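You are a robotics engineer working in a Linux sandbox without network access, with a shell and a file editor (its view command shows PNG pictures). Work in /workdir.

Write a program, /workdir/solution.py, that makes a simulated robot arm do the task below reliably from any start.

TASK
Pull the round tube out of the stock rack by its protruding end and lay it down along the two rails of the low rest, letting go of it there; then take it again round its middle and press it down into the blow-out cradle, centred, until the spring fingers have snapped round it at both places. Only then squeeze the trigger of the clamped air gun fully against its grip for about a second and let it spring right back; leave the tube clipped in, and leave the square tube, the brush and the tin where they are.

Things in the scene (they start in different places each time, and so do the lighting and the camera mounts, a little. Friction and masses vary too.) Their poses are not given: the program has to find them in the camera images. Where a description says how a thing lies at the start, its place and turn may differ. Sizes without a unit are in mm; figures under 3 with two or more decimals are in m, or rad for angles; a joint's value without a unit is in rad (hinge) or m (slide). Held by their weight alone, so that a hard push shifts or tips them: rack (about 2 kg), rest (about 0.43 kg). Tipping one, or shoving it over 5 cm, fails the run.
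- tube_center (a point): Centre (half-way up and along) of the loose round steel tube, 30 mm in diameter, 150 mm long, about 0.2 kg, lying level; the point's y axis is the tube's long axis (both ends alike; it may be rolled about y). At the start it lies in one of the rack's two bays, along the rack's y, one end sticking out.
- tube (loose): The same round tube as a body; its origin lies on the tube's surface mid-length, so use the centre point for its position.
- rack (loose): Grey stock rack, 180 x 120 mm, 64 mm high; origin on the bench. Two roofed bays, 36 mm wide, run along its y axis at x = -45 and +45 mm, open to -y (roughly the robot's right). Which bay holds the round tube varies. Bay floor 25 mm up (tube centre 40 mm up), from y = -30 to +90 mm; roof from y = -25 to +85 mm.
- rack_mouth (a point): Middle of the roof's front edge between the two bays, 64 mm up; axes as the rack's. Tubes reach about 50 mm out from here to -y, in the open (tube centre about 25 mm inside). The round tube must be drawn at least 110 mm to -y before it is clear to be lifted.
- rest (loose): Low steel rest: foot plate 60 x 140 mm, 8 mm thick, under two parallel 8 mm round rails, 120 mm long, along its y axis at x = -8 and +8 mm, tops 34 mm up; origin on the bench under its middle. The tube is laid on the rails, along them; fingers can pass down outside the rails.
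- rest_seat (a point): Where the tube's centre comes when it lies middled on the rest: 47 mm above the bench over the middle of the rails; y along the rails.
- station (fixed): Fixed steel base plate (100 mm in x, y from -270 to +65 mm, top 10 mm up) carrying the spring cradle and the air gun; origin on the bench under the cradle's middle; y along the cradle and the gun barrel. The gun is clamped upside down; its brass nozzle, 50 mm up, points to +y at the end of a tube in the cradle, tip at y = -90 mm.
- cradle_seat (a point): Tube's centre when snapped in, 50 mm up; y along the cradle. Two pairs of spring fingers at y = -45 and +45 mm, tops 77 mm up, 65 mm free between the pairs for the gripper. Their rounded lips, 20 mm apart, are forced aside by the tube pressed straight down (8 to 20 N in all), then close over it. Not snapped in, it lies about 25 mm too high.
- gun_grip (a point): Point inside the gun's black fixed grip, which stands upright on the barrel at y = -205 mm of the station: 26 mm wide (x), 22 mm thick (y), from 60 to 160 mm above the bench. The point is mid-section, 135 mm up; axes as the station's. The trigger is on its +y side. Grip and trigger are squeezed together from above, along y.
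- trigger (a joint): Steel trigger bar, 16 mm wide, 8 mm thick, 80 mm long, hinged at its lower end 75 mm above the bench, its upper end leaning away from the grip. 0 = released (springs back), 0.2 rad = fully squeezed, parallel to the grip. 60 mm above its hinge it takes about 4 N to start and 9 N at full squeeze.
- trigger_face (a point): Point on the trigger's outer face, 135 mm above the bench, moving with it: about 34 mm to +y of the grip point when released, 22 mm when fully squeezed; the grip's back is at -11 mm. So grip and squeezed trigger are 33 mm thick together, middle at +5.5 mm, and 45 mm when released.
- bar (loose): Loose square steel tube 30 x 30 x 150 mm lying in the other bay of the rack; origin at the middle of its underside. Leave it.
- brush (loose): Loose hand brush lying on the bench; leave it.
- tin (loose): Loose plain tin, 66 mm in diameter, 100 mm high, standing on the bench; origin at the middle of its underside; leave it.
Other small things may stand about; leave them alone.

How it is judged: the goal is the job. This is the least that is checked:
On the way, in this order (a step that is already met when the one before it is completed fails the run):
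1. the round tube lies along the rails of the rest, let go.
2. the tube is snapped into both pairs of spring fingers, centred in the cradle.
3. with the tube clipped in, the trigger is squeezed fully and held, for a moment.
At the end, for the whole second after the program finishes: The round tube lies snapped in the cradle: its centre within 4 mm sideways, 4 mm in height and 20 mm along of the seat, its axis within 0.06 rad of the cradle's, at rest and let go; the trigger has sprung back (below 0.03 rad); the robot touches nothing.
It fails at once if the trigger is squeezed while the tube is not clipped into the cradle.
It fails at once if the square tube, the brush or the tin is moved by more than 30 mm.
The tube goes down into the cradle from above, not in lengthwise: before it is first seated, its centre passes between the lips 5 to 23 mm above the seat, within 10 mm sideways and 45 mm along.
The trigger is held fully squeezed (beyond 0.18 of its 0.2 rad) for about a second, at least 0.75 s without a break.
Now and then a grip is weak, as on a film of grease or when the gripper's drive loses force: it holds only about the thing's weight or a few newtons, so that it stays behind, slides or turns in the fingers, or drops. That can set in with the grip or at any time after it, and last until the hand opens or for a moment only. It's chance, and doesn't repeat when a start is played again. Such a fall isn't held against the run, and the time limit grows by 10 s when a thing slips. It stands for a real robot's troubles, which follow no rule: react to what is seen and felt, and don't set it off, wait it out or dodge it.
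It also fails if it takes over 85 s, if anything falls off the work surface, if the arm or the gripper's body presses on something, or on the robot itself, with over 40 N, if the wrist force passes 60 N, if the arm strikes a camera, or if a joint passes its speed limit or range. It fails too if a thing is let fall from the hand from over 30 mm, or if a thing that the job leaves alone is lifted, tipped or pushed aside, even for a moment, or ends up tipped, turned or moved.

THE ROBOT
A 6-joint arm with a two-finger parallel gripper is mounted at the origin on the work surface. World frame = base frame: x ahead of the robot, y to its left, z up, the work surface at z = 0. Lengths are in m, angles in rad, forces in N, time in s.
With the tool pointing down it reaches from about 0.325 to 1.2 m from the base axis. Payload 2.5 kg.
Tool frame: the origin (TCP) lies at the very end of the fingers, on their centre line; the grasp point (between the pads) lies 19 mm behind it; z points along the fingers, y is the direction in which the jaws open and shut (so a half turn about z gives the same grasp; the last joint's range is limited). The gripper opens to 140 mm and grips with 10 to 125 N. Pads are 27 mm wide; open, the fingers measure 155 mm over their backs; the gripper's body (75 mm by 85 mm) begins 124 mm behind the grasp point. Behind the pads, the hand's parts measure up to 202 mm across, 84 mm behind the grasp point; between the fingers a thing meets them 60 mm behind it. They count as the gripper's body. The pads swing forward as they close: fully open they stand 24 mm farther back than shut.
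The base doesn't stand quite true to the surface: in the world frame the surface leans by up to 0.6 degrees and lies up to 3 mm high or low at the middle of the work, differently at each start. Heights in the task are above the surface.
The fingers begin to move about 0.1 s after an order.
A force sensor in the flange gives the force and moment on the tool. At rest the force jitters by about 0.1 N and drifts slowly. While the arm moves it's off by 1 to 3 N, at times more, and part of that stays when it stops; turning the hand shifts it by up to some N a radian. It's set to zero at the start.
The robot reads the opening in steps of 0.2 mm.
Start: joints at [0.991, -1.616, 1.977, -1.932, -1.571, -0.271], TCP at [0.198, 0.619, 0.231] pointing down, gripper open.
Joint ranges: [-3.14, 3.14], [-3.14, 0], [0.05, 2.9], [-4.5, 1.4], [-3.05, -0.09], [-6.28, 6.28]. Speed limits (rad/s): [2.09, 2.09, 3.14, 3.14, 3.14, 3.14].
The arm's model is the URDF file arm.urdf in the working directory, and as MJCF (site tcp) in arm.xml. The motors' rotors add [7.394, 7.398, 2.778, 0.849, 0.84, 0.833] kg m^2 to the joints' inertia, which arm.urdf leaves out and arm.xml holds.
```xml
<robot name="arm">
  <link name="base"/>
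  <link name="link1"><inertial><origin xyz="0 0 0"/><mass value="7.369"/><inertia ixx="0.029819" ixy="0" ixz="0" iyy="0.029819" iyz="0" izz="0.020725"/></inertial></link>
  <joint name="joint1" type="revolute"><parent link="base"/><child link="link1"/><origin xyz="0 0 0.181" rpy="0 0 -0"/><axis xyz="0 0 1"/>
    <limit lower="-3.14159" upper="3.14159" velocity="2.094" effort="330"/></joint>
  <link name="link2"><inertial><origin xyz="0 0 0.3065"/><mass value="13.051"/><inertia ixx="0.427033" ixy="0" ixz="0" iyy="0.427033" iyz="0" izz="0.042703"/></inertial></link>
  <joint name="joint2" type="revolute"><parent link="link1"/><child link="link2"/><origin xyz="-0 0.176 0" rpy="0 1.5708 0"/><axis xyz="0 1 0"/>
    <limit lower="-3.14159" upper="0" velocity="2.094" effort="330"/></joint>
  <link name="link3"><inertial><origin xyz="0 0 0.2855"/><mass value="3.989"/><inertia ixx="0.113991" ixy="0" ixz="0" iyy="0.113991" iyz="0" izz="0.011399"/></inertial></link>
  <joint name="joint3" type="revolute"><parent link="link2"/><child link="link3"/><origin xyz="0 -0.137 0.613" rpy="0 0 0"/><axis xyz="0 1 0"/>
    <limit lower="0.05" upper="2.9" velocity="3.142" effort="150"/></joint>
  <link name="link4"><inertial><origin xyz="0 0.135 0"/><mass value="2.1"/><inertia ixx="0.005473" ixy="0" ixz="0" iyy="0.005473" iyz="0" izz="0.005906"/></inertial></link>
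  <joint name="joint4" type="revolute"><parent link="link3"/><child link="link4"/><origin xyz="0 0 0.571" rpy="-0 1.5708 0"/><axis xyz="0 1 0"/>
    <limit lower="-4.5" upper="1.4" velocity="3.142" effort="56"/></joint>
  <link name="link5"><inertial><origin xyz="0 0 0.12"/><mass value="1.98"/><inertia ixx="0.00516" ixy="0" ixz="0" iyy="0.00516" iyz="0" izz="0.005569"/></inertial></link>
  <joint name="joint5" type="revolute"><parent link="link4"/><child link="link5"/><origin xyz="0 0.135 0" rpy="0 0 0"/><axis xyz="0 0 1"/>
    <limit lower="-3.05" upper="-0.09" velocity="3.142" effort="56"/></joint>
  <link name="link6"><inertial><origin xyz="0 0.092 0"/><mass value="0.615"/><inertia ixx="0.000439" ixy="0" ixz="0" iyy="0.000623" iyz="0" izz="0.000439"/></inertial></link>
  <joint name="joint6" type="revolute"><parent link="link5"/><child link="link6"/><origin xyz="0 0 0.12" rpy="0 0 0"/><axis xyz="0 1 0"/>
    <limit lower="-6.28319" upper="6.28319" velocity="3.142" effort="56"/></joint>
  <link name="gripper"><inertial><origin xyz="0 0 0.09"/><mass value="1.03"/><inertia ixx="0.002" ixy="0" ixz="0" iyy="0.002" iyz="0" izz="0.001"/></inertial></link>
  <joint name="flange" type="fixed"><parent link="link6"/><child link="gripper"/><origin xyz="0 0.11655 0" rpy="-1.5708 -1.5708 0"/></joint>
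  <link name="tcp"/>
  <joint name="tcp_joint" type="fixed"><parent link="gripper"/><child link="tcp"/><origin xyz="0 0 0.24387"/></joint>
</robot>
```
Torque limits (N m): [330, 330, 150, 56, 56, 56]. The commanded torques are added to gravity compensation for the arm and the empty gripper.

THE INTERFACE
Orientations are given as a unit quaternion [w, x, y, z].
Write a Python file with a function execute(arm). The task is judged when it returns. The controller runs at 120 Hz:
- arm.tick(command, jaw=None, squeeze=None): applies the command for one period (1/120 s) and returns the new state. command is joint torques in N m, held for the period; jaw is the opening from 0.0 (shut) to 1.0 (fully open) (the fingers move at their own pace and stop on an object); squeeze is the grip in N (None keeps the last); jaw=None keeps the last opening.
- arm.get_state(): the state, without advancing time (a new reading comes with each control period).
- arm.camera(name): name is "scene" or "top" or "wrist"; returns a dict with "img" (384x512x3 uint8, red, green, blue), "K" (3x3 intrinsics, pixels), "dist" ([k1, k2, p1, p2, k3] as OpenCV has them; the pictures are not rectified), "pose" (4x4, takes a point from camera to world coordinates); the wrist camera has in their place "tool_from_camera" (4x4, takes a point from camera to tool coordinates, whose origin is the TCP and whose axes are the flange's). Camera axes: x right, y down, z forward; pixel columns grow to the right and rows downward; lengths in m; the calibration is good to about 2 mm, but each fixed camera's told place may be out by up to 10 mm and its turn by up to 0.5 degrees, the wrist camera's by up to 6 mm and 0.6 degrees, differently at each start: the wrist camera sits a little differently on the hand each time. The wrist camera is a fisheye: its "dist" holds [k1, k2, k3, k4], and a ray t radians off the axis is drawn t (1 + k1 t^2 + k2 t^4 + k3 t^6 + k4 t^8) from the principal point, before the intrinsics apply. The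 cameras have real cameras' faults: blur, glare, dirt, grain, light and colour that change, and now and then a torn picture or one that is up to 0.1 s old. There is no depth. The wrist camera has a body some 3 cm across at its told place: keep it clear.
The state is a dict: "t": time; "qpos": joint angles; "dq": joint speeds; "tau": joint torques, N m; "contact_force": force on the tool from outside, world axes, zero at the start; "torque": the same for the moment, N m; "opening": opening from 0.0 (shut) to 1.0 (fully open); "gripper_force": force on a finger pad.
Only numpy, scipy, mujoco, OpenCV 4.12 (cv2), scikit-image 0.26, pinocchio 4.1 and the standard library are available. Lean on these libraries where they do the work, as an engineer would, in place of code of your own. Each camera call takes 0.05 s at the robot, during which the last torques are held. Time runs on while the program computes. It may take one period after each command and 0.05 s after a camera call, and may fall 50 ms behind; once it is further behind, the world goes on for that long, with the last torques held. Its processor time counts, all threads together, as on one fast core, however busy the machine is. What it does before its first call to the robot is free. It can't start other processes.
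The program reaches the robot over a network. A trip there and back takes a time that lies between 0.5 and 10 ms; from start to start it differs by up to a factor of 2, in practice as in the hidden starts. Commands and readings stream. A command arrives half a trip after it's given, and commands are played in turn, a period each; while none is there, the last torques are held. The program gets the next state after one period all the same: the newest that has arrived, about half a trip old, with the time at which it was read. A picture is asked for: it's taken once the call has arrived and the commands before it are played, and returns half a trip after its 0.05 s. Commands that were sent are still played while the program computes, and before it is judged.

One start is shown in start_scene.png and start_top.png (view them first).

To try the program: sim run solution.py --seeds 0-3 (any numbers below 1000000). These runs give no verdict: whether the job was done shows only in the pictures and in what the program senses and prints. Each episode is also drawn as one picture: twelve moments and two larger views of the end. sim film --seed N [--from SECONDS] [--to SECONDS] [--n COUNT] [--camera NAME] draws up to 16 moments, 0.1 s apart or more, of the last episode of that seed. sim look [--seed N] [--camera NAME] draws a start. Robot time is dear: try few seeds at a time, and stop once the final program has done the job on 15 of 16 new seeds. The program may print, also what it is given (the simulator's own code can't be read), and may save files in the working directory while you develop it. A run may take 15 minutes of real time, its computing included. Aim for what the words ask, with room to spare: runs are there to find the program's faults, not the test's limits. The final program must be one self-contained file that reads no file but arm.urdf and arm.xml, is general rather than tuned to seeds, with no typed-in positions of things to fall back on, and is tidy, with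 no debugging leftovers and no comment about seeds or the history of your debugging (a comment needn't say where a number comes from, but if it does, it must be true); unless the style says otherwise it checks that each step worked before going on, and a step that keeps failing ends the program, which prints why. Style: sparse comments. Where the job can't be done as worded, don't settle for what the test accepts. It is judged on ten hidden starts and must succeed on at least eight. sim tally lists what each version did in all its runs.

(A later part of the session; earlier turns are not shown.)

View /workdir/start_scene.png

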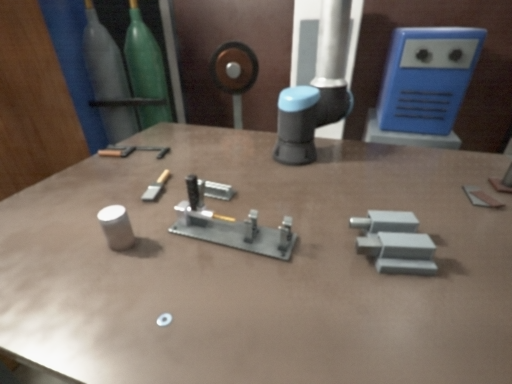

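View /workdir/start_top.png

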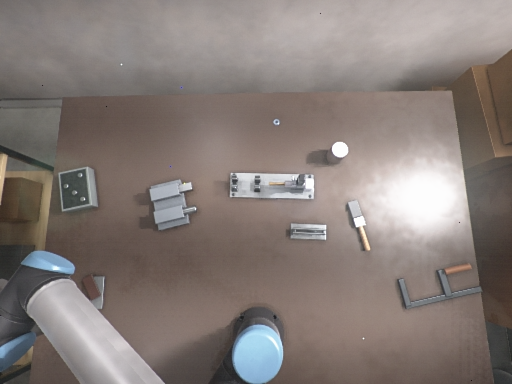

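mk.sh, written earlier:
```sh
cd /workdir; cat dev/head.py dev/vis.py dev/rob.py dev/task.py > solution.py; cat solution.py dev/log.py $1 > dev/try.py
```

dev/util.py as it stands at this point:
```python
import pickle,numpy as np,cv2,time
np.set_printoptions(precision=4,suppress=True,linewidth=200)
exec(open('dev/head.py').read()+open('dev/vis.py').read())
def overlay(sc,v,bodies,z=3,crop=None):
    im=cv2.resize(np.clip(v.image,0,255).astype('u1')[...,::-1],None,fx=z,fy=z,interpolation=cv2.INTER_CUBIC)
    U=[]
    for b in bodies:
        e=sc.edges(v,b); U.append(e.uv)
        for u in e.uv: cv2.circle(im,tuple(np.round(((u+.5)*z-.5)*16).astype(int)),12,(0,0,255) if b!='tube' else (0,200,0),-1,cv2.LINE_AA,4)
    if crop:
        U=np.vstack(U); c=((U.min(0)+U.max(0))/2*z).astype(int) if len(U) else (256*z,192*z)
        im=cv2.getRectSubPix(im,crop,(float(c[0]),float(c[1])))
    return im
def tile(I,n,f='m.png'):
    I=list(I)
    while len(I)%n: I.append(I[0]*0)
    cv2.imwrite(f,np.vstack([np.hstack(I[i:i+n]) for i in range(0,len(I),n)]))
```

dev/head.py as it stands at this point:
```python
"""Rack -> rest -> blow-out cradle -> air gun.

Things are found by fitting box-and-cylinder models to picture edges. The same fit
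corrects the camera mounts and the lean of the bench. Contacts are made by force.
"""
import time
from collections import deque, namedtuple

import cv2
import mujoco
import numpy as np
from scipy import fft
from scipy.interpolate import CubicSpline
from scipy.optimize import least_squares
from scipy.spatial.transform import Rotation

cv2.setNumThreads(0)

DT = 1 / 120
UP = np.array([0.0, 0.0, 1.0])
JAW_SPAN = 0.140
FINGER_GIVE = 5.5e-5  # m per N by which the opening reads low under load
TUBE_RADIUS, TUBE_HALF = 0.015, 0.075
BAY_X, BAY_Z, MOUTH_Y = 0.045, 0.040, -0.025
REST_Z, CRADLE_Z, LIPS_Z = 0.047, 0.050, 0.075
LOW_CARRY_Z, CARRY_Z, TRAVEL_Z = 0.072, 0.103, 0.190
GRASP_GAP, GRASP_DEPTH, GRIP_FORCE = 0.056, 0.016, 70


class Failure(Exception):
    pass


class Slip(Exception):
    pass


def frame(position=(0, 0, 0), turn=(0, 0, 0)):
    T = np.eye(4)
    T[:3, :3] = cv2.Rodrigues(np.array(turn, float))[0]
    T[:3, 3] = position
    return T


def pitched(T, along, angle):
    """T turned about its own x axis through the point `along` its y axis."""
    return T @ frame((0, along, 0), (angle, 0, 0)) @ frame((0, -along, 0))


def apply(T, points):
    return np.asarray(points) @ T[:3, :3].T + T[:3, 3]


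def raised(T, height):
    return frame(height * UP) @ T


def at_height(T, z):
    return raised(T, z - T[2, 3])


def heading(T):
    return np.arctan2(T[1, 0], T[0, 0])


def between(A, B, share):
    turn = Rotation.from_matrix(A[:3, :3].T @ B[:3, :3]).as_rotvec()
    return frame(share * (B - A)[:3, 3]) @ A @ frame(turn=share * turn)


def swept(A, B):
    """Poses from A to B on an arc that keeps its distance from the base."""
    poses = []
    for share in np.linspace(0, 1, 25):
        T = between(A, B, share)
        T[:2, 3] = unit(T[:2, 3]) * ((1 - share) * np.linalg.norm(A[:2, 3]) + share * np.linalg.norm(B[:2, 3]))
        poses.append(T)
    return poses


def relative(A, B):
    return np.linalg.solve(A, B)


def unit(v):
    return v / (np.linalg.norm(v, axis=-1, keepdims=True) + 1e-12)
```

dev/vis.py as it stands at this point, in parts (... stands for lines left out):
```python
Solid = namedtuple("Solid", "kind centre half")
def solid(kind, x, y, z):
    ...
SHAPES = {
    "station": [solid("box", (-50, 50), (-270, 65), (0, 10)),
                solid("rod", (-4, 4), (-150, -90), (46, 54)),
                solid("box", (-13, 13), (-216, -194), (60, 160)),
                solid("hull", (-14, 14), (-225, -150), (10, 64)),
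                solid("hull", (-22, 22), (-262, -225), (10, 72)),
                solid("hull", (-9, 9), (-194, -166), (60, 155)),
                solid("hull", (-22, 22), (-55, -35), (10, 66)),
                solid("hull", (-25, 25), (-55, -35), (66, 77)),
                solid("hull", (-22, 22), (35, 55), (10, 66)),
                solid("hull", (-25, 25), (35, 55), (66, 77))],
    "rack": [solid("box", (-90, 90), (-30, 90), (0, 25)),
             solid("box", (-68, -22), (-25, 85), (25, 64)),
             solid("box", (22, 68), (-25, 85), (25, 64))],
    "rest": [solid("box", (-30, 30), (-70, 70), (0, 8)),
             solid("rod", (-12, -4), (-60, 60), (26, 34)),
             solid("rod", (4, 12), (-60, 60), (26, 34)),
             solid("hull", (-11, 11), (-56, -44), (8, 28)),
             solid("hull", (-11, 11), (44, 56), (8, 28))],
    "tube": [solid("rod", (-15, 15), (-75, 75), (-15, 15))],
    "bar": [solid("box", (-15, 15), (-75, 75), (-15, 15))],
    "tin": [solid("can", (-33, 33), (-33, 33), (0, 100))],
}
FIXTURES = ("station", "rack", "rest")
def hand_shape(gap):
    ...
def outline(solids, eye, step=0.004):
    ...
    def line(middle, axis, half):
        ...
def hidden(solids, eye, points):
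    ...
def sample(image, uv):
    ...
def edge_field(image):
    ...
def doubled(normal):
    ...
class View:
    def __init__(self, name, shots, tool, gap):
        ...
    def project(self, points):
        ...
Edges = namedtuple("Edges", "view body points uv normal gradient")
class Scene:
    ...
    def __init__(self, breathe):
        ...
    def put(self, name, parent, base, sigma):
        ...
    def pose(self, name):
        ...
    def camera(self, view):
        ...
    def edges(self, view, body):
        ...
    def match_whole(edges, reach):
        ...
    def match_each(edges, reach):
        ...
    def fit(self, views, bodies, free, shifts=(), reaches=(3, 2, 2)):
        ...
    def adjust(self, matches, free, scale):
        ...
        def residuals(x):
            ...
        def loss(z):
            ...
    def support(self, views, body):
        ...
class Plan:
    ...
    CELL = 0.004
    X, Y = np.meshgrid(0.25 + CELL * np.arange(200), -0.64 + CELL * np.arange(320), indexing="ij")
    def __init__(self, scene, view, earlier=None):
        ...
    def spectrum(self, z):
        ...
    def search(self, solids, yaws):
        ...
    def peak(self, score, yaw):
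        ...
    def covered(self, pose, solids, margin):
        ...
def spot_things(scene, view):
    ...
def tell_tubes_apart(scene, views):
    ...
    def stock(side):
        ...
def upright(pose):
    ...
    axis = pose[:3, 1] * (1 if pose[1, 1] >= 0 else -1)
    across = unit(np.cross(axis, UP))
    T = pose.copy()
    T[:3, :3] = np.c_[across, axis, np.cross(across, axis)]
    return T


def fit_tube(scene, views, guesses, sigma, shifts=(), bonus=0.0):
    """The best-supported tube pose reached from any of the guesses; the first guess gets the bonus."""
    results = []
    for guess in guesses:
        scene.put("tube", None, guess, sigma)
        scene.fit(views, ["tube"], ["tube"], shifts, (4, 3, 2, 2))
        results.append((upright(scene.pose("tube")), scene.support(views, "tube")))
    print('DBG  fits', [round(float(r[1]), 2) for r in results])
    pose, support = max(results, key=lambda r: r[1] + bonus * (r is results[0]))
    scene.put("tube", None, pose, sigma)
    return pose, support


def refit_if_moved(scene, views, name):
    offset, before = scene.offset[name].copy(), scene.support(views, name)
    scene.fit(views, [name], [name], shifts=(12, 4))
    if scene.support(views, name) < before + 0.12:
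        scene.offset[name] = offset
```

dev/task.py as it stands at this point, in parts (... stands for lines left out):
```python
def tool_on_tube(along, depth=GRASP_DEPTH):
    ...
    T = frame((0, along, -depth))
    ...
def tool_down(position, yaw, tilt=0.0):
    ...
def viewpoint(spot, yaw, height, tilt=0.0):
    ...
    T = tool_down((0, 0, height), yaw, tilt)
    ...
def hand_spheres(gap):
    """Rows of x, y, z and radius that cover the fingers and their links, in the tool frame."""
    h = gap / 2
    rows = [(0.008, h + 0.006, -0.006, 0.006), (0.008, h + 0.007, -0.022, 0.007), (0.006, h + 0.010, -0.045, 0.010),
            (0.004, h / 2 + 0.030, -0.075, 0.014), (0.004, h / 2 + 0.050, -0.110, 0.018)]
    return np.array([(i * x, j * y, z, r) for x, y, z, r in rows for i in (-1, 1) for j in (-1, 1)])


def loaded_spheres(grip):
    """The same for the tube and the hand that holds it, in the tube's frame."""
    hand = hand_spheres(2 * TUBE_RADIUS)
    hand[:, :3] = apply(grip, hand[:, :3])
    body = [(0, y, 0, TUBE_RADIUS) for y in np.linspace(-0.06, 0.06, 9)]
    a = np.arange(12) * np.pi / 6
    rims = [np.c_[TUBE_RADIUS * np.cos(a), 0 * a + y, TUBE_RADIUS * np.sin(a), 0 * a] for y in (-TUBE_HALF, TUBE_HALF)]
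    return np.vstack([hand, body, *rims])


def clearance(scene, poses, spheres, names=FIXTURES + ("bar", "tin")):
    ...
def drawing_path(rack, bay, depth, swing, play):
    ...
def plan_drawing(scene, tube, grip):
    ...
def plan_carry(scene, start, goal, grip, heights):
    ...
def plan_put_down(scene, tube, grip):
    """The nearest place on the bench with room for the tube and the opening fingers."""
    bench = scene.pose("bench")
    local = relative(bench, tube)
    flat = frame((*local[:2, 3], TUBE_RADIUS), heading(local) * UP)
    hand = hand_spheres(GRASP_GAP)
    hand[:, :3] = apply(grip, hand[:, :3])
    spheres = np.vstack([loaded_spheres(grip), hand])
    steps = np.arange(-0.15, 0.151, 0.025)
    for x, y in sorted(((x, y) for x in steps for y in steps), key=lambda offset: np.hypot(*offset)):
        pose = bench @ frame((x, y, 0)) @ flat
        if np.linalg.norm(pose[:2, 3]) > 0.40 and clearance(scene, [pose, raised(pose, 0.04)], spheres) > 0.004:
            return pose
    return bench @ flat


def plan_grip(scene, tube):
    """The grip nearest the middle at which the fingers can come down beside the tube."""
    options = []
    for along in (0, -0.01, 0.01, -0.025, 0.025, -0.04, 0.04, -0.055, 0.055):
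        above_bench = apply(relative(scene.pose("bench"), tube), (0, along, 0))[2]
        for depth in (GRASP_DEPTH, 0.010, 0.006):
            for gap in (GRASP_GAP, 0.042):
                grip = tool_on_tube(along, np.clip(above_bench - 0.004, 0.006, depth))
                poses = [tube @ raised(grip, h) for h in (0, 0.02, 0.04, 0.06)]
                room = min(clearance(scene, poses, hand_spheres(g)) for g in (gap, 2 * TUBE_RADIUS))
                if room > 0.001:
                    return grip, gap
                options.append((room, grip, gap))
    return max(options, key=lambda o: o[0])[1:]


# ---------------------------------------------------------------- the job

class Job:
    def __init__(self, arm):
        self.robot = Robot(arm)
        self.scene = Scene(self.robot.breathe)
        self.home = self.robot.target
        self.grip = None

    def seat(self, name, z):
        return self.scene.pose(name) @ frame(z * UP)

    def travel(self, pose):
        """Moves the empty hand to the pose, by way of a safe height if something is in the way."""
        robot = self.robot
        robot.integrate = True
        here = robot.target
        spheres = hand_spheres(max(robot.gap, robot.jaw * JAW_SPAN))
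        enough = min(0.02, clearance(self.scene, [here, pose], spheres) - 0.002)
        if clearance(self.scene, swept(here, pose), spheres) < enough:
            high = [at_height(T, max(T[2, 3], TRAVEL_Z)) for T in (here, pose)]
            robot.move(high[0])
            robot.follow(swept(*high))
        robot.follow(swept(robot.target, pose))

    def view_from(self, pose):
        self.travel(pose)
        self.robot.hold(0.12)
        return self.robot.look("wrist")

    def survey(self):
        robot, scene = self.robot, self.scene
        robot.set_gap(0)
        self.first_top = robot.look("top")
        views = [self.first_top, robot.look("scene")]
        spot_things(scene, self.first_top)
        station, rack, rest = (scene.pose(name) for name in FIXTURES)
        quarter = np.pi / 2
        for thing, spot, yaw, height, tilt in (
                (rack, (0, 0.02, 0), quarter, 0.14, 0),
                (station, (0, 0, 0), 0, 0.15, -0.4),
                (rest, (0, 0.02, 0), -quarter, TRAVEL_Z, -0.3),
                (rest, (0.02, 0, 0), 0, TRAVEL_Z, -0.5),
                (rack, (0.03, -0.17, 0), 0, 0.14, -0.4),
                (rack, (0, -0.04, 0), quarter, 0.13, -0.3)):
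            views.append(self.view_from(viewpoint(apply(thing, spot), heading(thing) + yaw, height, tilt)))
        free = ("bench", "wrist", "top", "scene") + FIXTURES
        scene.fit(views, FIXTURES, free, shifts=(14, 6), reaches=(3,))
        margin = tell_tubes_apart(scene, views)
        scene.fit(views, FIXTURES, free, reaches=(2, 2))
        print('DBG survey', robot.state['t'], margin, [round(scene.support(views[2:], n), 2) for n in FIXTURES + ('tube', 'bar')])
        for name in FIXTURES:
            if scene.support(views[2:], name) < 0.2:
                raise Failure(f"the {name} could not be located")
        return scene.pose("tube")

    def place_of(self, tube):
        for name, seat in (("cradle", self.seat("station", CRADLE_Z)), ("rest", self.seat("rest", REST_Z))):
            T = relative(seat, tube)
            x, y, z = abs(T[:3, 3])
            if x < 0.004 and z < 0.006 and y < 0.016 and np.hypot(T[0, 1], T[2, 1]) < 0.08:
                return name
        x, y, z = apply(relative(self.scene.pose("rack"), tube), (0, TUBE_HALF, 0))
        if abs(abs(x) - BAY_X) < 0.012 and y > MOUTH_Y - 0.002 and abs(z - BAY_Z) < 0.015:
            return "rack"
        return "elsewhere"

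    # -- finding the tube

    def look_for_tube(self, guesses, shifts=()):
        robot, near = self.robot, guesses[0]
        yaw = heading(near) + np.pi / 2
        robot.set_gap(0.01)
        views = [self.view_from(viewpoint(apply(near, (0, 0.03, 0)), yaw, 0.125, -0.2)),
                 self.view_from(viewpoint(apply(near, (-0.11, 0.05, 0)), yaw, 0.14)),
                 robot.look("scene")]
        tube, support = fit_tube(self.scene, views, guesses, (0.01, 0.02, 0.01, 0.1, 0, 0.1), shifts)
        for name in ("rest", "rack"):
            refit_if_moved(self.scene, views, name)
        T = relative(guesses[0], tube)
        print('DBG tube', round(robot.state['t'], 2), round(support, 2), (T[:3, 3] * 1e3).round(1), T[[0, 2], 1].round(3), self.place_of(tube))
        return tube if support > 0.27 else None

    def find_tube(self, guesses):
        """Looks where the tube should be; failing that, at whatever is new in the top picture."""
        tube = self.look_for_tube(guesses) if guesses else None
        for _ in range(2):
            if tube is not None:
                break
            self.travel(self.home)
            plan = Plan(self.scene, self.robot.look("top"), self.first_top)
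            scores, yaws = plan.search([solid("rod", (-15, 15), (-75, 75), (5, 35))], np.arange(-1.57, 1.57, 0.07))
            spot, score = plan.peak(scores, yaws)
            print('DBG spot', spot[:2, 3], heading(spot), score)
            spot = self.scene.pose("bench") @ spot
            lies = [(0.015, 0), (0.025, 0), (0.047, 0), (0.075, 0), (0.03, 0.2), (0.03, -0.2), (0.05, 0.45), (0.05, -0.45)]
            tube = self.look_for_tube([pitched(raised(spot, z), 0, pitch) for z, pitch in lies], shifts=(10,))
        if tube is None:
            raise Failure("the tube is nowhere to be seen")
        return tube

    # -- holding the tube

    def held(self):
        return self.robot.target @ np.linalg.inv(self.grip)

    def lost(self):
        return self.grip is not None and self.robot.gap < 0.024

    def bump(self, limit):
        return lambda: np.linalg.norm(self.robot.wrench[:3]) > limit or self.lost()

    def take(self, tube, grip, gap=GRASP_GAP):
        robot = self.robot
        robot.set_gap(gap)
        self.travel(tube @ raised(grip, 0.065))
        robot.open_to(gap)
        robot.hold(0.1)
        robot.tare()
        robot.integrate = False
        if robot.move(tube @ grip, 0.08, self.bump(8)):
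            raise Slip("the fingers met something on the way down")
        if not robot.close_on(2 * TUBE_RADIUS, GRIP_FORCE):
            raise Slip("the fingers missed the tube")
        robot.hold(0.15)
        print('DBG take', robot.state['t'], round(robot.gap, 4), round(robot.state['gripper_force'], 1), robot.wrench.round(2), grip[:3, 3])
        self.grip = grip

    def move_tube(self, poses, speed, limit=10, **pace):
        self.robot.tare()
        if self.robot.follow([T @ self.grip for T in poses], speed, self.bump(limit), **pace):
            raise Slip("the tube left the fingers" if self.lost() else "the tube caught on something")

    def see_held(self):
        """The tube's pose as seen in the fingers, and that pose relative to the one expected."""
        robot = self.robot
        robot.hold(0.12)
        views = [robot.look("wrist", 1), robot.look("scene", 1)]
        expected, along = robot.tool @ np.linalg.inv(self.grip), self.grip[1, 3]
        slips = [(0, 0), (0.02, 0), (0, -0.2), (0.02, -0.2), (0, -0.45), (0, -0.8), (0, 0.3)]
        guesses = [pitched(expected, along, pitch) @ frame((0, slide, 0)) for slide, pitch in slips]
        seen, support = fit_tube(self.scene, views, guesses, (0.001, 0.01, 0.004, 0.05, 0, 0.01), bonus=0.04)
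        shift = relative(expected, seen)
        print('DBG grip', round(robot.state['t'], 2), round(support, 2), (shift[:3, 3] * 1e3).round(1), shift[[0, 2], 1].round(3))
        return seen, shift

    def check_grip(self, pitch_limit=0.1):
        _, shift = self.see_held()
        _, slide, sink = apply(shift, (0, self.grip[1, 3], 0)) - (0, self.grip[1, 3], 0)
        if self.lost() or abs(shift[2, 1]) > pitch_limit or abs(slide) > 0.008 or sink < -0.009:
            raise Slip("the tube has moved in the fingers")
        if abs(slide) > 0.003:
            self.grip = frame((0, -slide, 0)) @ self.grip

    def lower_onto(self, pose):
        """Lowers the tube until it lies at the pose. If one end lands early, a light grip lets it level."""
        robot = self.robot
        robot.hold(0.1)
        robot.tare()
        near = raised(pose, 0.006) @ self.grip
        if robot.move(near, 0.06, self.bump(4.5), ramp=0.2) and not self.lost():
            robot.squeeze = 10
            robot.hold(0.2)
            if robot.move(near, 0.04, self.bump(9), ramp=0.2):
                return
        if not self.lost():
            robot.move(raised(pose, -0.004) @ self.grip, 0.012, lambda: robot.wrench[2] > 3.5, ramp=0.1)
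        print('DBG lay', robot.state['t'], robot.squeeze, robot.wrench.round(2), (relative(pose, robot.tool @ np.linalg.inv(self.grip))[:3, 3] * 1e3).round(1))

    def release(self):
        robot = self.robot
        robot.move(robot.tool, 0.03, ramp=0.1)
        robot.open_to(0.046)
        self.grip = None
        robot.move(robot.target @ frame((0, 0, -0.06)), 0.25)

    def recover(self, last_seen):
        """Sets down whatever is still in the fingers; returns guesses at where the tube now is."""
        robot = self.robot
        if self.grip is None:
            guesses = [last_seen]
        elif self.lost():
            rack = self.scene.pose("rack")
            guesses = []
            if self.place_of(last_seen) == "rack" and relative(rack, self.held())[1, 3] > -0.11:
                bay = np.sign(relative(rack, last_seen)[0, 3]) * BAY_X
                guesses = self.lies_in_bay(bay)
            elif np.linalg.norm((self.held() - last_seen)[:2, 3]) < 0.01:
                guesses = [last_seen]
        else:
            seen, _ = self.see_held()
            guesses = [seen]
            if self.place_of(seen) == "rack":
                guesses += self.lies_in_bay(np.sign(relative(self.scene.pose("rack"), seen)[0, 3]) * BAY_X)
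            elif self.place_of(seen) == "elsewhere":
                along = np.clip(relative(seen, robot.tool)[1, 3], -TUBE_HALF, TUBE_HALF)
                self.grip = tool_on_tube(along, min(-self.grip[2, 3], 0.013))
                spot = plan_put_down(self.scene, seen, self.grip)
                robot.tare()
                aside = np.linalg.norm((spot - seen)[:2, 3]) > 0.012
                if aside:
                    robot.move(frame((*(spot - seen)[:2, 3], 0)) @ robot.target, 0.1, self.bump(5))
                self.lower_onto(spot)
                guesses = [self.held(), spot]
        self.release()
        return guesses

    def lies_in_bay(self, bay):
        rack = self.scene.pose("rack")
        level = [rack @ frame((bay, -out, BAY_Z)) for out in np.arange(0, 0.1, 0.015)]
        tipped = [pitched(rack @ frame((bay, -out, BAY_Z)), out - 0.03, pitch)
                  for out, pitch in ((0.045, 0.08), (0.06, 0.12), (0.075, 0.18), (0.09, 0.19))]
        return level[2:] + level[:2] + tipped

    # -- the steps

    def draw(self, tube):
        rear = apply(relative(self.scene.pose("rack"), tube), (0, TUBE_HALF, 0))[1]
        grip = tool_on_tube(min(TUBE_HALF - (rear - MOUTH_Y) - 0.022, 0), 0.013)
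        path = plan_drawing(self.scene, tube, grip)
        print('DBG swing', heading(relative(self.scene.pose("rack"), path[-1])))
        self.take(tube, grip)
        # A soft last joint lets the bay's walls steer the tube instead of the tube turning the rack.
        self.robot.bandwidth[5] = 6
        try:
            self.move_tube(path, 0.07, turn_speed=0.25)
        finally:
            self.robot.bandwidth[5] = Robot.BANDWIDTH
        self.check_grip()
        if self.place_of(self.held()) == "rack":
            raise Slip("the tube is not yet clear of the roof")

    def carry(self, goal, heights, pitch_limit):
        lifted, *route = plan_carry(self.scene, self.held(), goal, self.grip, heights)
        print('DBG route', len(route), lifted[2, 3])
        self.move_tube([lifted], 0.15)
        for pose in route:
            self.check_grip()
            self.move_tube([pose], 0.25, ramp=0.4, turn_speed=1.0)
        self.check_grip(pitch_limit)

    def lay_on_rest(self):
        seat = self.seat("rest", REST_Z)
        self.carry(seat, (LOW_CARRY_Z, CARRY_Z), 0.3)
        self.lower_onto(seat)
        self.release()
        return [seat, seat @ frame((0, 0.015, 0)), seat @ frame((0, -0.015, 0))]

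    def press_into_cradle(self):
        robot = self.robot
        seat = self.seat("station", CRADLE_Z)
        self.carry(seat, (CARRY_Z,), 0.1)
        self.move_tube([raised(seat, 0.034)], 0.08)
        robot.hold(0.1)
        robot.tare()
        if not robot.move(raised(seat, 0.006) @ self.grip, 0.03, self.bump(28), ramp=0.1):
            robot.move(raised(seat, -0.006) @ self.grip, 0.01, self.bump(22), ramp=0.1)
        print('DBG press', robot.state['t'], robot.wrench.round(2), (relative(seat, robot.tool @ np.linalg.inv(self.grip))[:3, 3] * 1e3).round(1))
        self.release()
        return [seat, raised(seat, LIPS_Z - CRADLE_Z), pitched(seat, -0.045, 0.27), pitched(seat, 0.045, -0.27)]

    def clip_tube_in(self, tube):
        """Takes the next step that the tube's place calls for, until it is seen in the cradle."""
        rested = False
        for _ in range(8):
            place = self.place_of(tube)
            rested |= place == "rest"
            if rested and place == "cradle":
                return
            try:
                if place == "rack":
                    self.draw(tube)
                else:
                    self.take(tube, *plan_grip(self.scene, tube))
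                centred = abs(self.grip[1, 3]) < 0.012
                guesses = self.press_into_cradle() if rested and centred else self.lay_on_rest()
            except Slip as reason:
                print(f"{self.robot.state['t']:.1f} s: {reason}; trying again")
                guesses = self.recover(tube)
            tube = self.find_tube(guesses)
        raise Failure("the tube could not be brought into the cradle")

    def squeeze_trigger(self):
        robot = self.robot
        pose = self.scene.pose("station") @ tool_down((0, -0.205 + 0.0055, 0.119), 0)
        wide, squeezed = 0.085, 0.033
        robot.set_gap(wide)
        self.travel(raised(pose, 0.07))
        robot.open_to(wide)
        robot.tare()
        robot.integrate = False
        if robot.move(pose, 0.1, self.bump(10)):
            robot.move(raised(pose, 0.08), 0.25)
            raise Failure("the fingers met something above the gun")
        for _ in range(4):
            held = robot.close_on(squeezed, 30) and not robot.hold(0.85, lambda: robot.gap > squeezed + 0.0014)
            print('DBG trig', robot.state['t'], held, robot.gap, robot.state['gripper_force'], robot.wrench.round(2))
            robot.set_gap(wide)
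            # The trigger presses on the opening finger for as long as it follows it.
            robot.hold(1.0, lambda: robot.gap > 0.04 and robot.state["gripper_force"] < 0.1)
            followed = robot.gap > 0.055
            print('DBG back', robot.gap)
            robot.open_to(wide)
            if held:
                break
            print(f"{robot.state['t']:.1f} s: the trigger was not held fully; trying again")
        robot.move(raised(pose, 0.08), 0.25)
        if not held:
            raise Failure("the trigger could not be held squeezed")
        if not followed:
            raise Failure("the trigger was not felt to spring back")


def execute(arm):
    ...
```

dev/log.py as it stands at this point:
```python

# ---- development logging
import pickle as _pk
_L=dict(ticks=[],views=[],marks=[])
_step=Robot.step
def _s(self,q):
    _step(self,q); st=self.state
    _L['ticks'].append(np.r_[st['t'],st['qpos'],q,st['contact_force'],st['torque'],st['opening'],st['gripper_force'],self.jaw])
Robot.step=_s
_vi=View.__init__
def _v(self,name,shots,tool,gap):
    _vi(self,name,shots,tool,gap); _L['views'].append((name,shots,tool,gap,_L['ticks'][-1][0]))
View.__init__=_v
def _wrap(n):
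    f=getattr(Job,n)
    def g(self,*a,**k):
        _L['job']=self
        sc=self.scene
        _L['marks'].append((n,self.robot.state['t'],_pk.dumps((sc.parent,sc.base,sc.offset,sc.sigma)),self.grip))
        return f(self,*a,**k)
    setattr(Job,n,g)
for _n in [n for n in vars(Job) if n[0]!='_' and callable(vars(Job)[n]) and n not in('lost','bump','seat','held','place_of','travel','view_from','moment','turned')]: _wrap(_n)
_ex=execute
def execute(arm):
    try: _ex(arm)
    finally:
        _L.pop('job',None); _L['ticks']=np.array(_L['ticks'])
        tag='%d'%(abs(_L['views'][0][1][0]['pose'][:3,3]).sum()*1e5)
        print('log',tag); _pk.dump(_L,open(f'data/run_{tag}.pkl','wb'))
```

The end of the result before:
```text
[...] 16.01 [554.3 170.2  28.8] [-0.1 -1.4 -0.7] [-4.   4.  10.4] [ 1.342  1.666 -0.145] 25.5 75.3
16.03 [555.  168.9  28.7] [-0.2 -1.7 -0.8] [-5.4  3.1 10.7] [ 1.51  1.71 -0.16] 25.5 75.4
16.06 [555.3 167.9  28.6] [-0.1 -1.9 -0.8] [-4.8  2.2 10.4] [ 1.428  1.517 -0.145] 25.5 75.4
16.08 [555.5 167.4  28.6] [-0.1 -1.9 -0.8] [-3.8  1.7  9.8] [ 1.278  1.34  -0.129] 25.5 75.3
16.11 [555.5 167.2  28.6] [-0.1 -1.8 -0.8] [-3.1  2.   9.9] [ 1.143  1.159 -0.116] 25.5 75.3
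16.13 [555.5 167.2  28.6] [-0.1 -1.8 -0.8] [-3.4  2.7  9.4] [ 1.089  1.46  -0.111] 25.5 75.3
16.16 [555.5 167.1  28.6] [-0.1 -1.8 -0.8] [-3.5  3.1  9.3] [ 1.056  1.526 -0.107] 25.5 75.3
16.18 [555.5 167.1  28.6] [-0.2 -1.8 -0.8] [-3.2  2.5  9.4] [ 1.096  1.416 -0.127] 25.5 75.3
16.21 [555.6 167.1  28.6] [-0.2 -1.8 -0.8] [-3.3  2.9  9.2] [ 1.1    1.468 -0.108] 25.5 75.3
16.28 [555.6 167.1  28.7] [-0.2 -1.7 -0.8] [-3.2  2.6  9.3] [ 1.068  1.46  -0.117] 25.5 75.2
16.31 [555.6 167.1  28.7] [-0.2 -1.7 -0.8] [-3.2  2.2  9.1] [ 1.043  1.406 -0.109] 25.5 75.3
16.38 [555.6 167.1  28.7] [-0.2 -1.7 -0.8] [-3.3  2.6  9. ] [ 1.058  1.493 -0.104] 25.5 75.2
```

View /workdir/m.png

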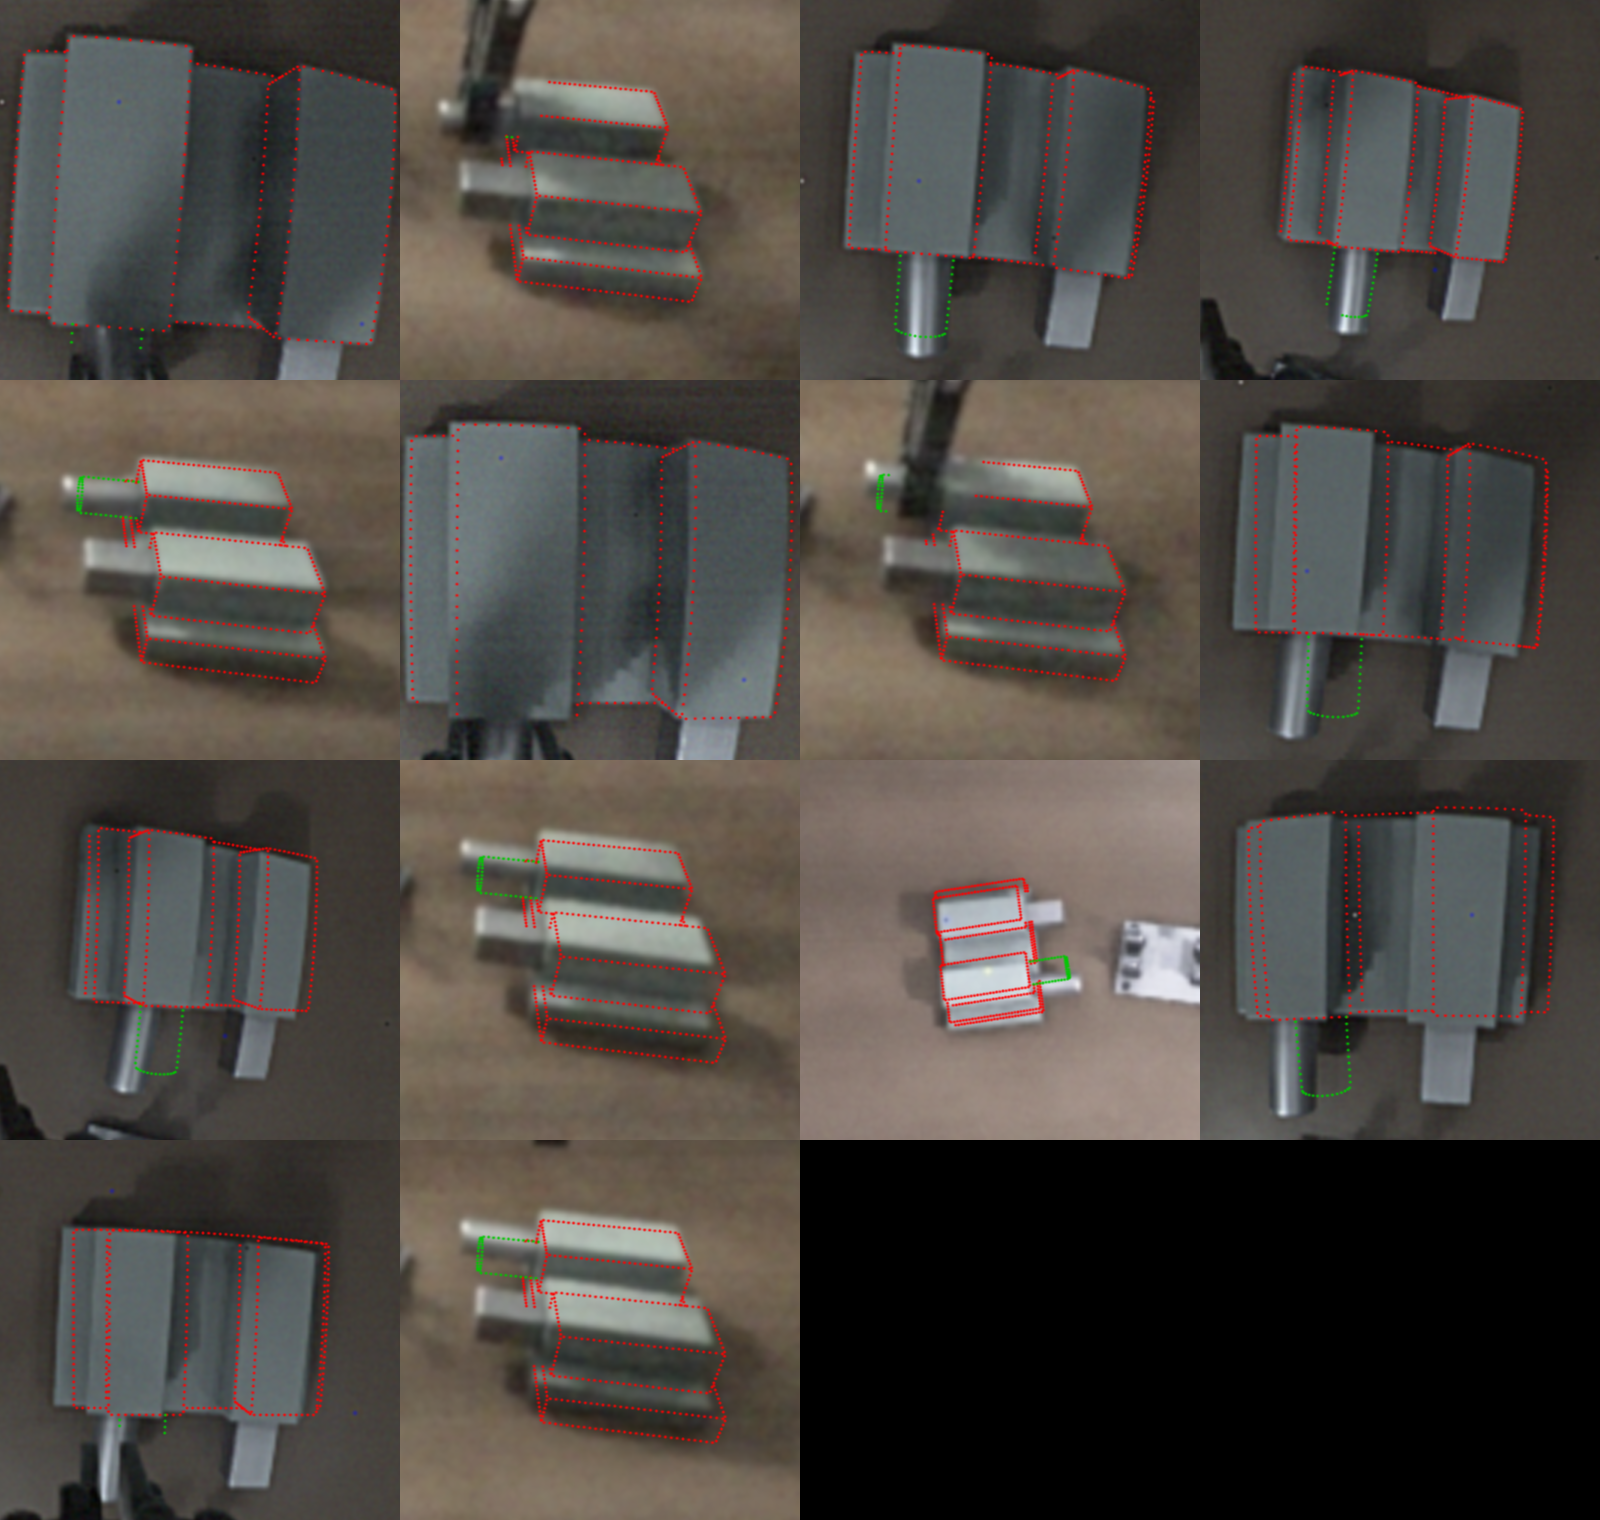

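```bash
cd /workdir; python - <<'E'
h=open('dev/head.py').read()
h=h.replace('CubicSpline','PchipInterpolator')
open('dev/head.py','w').write(h)
s=open('dev/rob.py').read()
s=s.replace('CubicSpline','PchipInterpolator')
open('dev/rob.py','w').write(s)

s=open('dev/vis.py').read()
a=s.index('def fit_tube'); b=s.index('def refit_if_moved')
s=s[:a]+'''# How a tube may lie: the freedom it then has (along and about its axes), and a handicap for that freedom.
Lie = namedtuple("Lie", "sigma handicap")
GUIDED = Lie((0.0004, 0.008, 0.0004, 0.003, 0, 0.003), 0.0)
IN_BAY = Lie((0.001, 0.008, 0.0006, 0.015, 0, 0.015), 0.0)
IN_HAND = Lie((0.0005, 0.008, 0.002, 0.03, 0, 0.003), 0.0)
SLIPPED = Lie((0.0005, 0.01, 0.003, 0.06, 0, 0.003), 0.05)
FLAT = Lie((0.01, 0.015, 0, 0, 0, 0.08), 0.02)
LEANING = Lie((0.01, 0.015, 0.006, 0.08, 0, 0.08), 0.08)


def fit_tube(scene, views, guesses, shifts=()):
    """The best-supported tube pose reached from any of the (pose, lie) guesses, and its support."""
    results = []
    for pose, lie in guesses:
        scene.put("tube", None, pose, lie.sigma)
        scene.fit(views, ["tube"], ["tube"], shifts, (3, 2, 2))
        results.append((upright(scene.pose("tube")), scene.support(views, "tube") - lie.handicap))
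    print('DBG  fits', [round(float(r[1]), 2) for r in results])
    pose, support = max(results, key=lambda result: result[1])
    scene.put("tube", None, pose, GUIDED.sigma)
    return pose, support


'''+s[b:]
open('dev/vis.py','w').write(s)

s=open('dev/task.py').read()
a=s.index('    # -- finding the tube'); b=s.index('    def squeeze_trigger')
s=s[:a]+'''    # -- finding the tube

    def lies_on_rest(self):
        return [(self.seat("rest", REST_Z) @ frame((0, y, 0)), GUIDED) for y in (0, -0.012, 0.012)]

    def lies_in_cradle(self):
        seat = self.seat("station", CRADLE_Z)
        poses = [seat, raised(seat, LIPS_Z - CRADLE_Z), pitched(seat, -0.045, 0.27), pitched(seat, 0.045, -0.27)]
        return [(pose @ frame((0, y, 0)), GUIDED) for pose in poses for y in (0, -0.012, 0.012)]

    def lies_in_bay(self):
        """Drawn out more or less far; beyond the floor's edge the tube tips against the roof."""
        rack = self.scene.pose("rack")
        bay = -np.sign(relative(rack, self.scene.pose("bar"))[0, 3]) * BAY_X
        guesses = []
        for out in np.arange(0, 0.1, 0.009):
            pitch = 0 if out < 0.03 else min(0.005 / (0.105 - out), 0.025 / (0.045 + out))
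            guesses.append((pitched(rack @ frame((bay, -out, BAY_Z)), out - 0.03, pitch), IN_BAY))
        return guesses

    def lies_near(self, spot):
        """On the bench there, or on or against whatever stands within the tube's reach."""
        bench = self.scene.pose("bench")
        local = relative(bench, spot)
        flat = bench @ frame((*local[:2, 3], TUBE_RADIUS), heading(local) * UP)
        guesses = [(flat @ frame((x, 0, 0)), FLAT) for x in (0, -0.007, 0.007)]
        if clearance(self.scene, [flat], tube_spheres()) < 0.02:
            lies = [(0.01, 0), (0.032, 0), (0.06, 0)] + [(0.07 * abs(p), p) for p in (-0.45, -0.25, -0.1, 0.1, 0.25, 0.45)]
            guesses += [(pitched(raised(flat, z), 0, pitch), LEANING) for z, pitch in lies]
        return guesses

    def look_for_tube(self, guesses, shifts=()):
        robot, near = self.robot, guesses[0][0]
        yaw = heading(near) + np.pi / 2
        robot.set_gap(0.01)
        views = [self.view_from(viewpoint(apply(near, (0, 0.01, 0)), yaw, 0.125, -0.25)),
                 self.view_from(viewpoint(apply(near, (-0.11, 0.04, 0)), yaw, 0.14)),
                 robot.look("scene")]
        tube, support = fit_tube(self.scene, views, guesses, shifts)
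        if any([refit_if_moved(self.scene, views, name) for name in ("rest", "rack")]):
            print('DBG moved')
            tube, support = fit_tube(self.scene, views, self.lies_on_rest() + self.lies_in_bay() + guesses, shifts)
        T = relative(near, tube)
        print('DBG tube', round(robot.state['t'], 2), round(support, 2), (T[:3, 3] * 1e3).round(1), T[[0, 2], 1].round(3), self.place_of(tube))
        return tube if support > 0.27 else None

    def find_tube(self, guesses):
        """Looks where the tube should be; failing that, at whatever is new in the top picture."""
        tube = self.look_for_tube(guesses) if guesses else None
        for _ in range(2):
            if tube is not None:
                break
            self.travel(self.home)
            plan = Plan(self.scene, self.robot.look("top"), self.first_top)
            scores, yaws = plan.search([solid("rod", (-15, 15), (-75, 75), (5, 35))], np.arange(-1.57, 1.57, 0.07))
            spot, score = plan.peak(scores, yaws)
            print('DBG spot', spot[:2, 3], heading(spot), score)
            guesses = self.lies_near(self.scene.pose("bench") @ spot)
            for lies in (self.lies_on_rest(), self.lies_in_cradle(), self.lies_in_bay()):
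                if min(np.linalg.norm((pose - spot)[:2, 3]) for pose, _ in lies) < 0.05:
                    guesses += lies
            tube = self.look_for_tube(guesses, shifts=(7,))
        if tube is None:
            raise Failure("the tube is nowhere to be seen")
        return tube

    # -- holding the tube

    def held(self):
        return self.robot.target @ np.linalg.inv(self.grip)

    def lost(self):
        return self.grip is not None and self.robot.gap < 0.024

    def weak(self):
        return self.robot.state["gripper_force"] < 0.4 * self.robot.squeeze

    def bump(self, limit):
        return lambda: np.linalg.norm(self.robot.wrench[:3]) > limit or self.lost()

    def take(self, tube, grip, gap=GRASP_GAP):
        robot = self.robot
        robot.set_gap(gap)
        self.travel(tube @ raised(grip, 0.065))
        robot.open_to(gap)
        robot.hold(0.1)
        robot.tare()
        robot.integrate = False
        if robot.move(tube @ grip, 0.08, self.bump(8)):
            raise Missed("the fingers met something on the way down")
        if not robot.close_on(2 * TUBE_RADIUS, GRIP_FORCE):
            raise Missed("the fingers missed the tube")
        robot.hold(0.15)
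        print('DBG take', robot.state['t'], round(robot.gap, 4), round(robot.state['gripper_force'], 1), robot.wrench.round(2), grip[:3, 3])
        if self.weak():
            raise Slip("the grip is weak")
        self.grip = grip

    def move_tube(self, poses, speed, limit=10, **pace):
        robot, bump = self.robot, self.bump(limit)
        robot.tare()
        if robot.follow([T @ self.grip for T in poses], speed, lambda: bump() or self.weak(), **pace):
            raise Slip("the tube left the fingers" if self.lost() else "the grip gave way or the tube caught")

    def see_held(self):
        """The tube's pose as seen in the fingers, and that pose relative to the one expected."""
        robot = self.robot
        robot.hold(0.12)
        views = [robot.look("wrist", 1), robot.look("scene", 1)]
        expected, along = robot.tool @ np.linalg.inv(self.grip), self.grip[1, 3]
        slips = [(0.015, 0), (0.03, 0), (0, -0.2), (0.02, -0.2), (0, -0.45), (0, -0.8), (0, 0.3)]
        guesses = [(pitched(expected, along, pitch) @ frame((0, slide, 0)), SLIPPED) for slide, pitch in slips]
        seen, support = fit_tube(self.scene, views, [(expected, IN_HAND)] + guesses)
        shift = relative(expected, seen)
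        print('DBG grip', round(robot.state['t'], 2), round(support, 2), (shift[:3, 3] * 1e3).round(1), shift[[0, 2], 1].round(3))
        return seen, shift

    def check_grip(self, pitch_limit=0.1):
        _, shift = self.see_held()
        _, slide, sink = apply(shift, (0, self.grip[1, 3], 0)) - (0, self.grip[1, 3], 0)
        if self.lost() or abs(shift[2, 1]) > pitch_limit or abs(slide) > 0.008 or sink < -0.009:
            raise Slip("the tube has moved in the fingers")
        if abs(slide) > 0.003:
            self.grip = frame((0, -slide, 0)) @ self.grip

    def lower_onto(self, pose):
        """Lowers the tube until it lies at the pose. If one end lands early, a light grip lets it level."""
        robot = self.robot
        robot.hold(0.1)
        robot.tare()
        near = raised(pose, 0.006) @ self.grip
        if robot.move(near, 0.06, self.bump(4.5), ramp=0.2) and not self.lost():
            robot.squeeze = 10
            robot.hold(0.2)
            if robot.move(near, 0.04, self.bump(9), ramp=0.2):
                return
        if not self.lost():
            robot.move(raised(pose, -0.004) @ self.grip, 0.012, lambda: robot.wrench[2] > 3.5, ramp=0.1)
        print('DBG lay', robot.state['t'], robot.squeeze, robot.wrench.round(2), (relative(pose, robot.tool @ np.linalg.inv(self.grip))[:3, 3] * 1e3).round(1))

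    def release(self):
        robot = self.robot
        robot.move(robot.tool, 0.03, ramp=0.1)
        robot.open_to(0.046)
        self.grip = None
        robot.move(robot.target @ frame((0, 0, -0.06)), 0.25)

    def put_down(self):
        """Lays a tube that has slipped in the fingers on the bench; returns guesses at how it lies."""
        robot, believed = self.robot, self.held()
        if self.place_of(believed) == "rack":
            return self.lies_in_bay()
        seen = believed if self.lost() else self.see_held()[0]
        if self.lost():
            return []
        if self.place_of(seen) == "rack":
            return self.lies_in_bay()
        for lies in (self.lies_on_rest(), self.lies_in_cradle()):
            seat = lies[0][0]
            if np.linalg.norm((seat - believed)[:2, 3]) < 0.004 and abs(heading(relative(seat, believed))) < 0.04:
                self.lower_onto(seat)
                return lies
        along = np.clip(relative(seen, robot.tool)[1, 3], -TUBE_HALF, TUBE_HALF)
        self.grip = tool_on_tube(along, min(-self.grip[2, 3], 0.013))
        spot = plan_put_down(self.scene, seen, self.grip)
        if np.linalg.norm((spot - seen)[:2, 3]) > 0.012:
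            robot.tare()
            robot.move(frame((*(spot - seen)[:2, 3], 0)) @ robot.target, 0.1, self.bump(5))
        self.lower_onto(spot)
        return [] if self.lost() else self.lies_near(self.held())

    # -- the steps

    def draw(self, tube):
        rear = apply(relative(self.scene.pose("rack"), tube), (0, TUBE_HALF, 0))[1]
        grip = tool_on_tube(min(TUBE_HALF - (rear - MOUTH_Y) - 0.022, 0), 0.013)
        path = plan_drawing(self.scene, tube, grip)
        print('DBG swing', heading(relative(self.scene.pose("rack"), path[-1])))
        self.take(tube, grip)
        # A soft last joint lets the bay's walls steer the tube instead of the tube turning the rack.
        self.robot.bandwidth[5] = 6
        try:
            self.move_tube(path, 0.07, turn_speed=0.25)
        finally:
            self.robot.bandwidth[5] = Robot.BANDWIDTH
        self.check_grip()
        if self.place_of(self.held()) == "rack":
            raise Slip("the tube is not yet clear of the roof")

    def carry(self, goal, heights, pitch_limit):
        lifted, *route = plan_carry(self.scene, self.held(), goal, self.grip, heights)
        print('DBG route', len(route), lifted[2, 3])
        self.move_tube([lifted], 0.15)
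        for pose in route:
            self.check_grip()
            self.move_tube([pose], 0.25, ramp=0.4, turn_speed=1.0)
        self.check_grip(pitch_limit)

    def lay_on_rest(self):
        seat = self.seat("rest", REST_Z)
        self.carry(seat, (LOW_CARRY_Z, CARRY_Z), 0.3)
        self.lower_onto(seat)
        return self.lies_on_rest()

    def press_into_cradle(self):
        robot = self.robot
        seat = self.seat("station", CRADLE_Z)
        self.carry(seat, (CARRY_Z,), 0.1)
        self.move_tube([raised(seat, 0.034)], 0.08)
        robot.hold(0.1)
        robot.tare()
        if not robot.move(raised(seat, 0.006) @ self.grip, 0.03, self.bump(28), ramp=0.1):
            robot.move(raised(seat, -0.006) @ self.grip, 0.01, self.bump(22), ramp=0.1)
        print('DBG press', robot.state['t'], robot.wrench.round(2), (relative(seat, robot.tool @ np.linalg.inv(self.grip))[:3, 3] * 1e3).round(1))
        return self.lies_in_cradle()

    def clip_tube_in(self, tube):
        """Takes the next step that the tube's place calls for, until it is seen in the cradle."""
        rested = False
        for _ in range(8):
            place = self.place_of(tube)
            if rested and place == "cradle":
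                return
            try:
                if place == "rack":
                    self.draw(tube)
                else:
                    self.take(tube, *plan_grip(self.scene, tube))
                rested |= place == "rest"
                centred = abs(self.grip[1, 3]) < 0.012
                guesses = self.press_into_cradle() if rested and centred else self.lay_on_rest()
            except Slip as slip:
                print(f"{self.robot.state['t']:.1f} s: {slip}; trying again")
                if self.grip is not None:
                    guesses = self.put_down()
                else:
                    guesses = [] if isinstance(slip, Missed) else [(tube, IN_BAY)]
            self.release()
            tube = self.find_tube(guesses)
        raise Failure("the tube could not be brought into the cradle")

'''+s[b:]
s=s.replace('''def loaded_spheres(grip):
    """The same for the tube and the hand that holds it, in the tube's frame."""
    hand = hand_spheres(2 * TUBE_RADIUS)
    hand[:, :3] = apply(grip, hand[:, :3])
    body =''','''def tube_spheres():
    body =''').replace('''    return np.vstack([hand, body, *rims])
''','''    return np.vstack([body, *rims])


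def loaded_spheres(grip, gap=2 * TUBE_RADIUS):
    """The tube and the hand round it, in the tube's frame."""
    hand = hand_spheres(gap)
    hand[:, :3] = apply(grip, hand[:, :3])
    return np.vstack([hand, tube_spheres()])
''').replace('''    hand = hand_spheres(GRASP_GAP)
    hand[:, :3] = apply(grip, hand[:, :3])
    spheres = np.vstack([loaded_spheres(grip), hand])
''','''    spheres = loaded_spheres(grip, GRASP_GAP)
''')
open('dev/task.py','w').write(s)
h=open('dev/head.py').read()
h=h.replace('''def frame(''','''class Missed(Slip):
    pass


def frame(''')
open('dev/head.py','w').write(h)
s=open('dev/vis.py').read()
s=s.replace('''    if scene.support(views, name) < before + 0.12:
        scene.offset[name] = offset
''','''    moved = scene.support(views, name) > before + 0.12
    if not moved:
        scene.offset[name] = offset
    return moved
''')
open('dev/vis.py','w').write(s)
s=open('dev/log.py').read()
s=s.replace("'moment','turned')","'weak','lies_in_bay','lies_on_rest','lies_in_cradle','lies_near')")
open('dev/log.py','w').write(s)
E
sh dev/mk.sh; time sim run dev/try.py --seeds 14
```

```text
seed 14: ran (49.28 s, 0.06 s of it while the program computed)
  peaks (forces smoothed over 0.04 s; joint_speed as a share of its limit): {'wrist_N': 19.53, 'joint_speed': 0.6}
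  printed:
    DBG survey 13.3917 0.17208018584077744 [np.float64(0.73), np.float64(0.64), np.float64(0.54), np.float64(0.37), np.float64(0.48)]
    DBG swing 0.5400000000000001
    DBG take 16.2167 0.0298 69.5 [-0.41 -0.14  3.52 -0.03  0.33  0.03] [ 0.         -0.04893967 -0.013     ]
    DBG  fits [0.4, 0.36, 0.38, 0.27, 0.3, 0.21, 0.24, 0.18]
    DBG grip 20.38 0.4 [ 0.2 -1.6  0.2] [0.    0.002]
    DBG route 1 0.10349286835415514
    DBG  fits [0.45, 0.34, 0.31, 0.3, 0.23, 0.16, 0.23, 0.24]
    DBG grip 22.09 0.45 [ 0.3 -0.9 -0. ] [ 0.    -0.011]
    DBG  fits [0.5, 0.38, 0.34, 0.32, 0.25, 0.21, 0.25, 0.27]
    DBG grip 24.78 0.5 [ 0.4 -1.7 -2.1] [ 0.    -0.009]
    DBG lay 26.375 70 [-1.47 -0.05  5.71  0.34  0.59  0.04] [-0.   0.1  1.3]
    DBG  fits [0.49, 0.4, 0.39]
    DBG tube 29.72 0.49 [ 0.  -0.3 -0.1] [-0. -0.] rest
    DBG take 32.05 0.0302 69.1 [-1.26  0.92  4.19  0.31  0.59 -0.01] [ 0.     0.    -0.016]
    DBG route 1 0.10340905259885692
    DBG  fits [0.56, 0.37, 0.25, 0.33, 0.21, 0.19, 0.14, 0.25]
    DBG grip 33.73 0.56 [ 0.3 -1.2 -1.5] [ 0.    -0.004]
    DBG  fits [0.44, 0.2, 0.16, 0.25, 0.14, 0.16, 0.12, 0.14]
    DBG grip 35.98 0.44 [ 0.3 -1.1 -1.1] [ 0.    -0.009]
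    DBG press 38.375 [-8.    1.93 16.69  0.74  3.02 -0.03] [-0.5  0.4  0. ]
    DBG  fits [0.51, 0.35, 0.33, 0.24, 0.24, 0.23, 0.25, 0.18, 0.13, 0.25, 0.26, 0.17]
    DBG tube 42.73 0.51 [-0.   0.1 -0.1] [-0.  0.] cradle
    DBG trig 46.7417 True 0.03324639961326122 29.498174786567688 [-0.68  0.4   5.35  0.86  0.35  0.04]
    DBG back 0.064428
    Done: the tube is clipped in and blown out.
    log 152663
seed 14 drawn, picture: /workdir/pics/film_11_14.png
1 run

real	1m50.392s
user	0m0.040s
sys	0m0.006s
```

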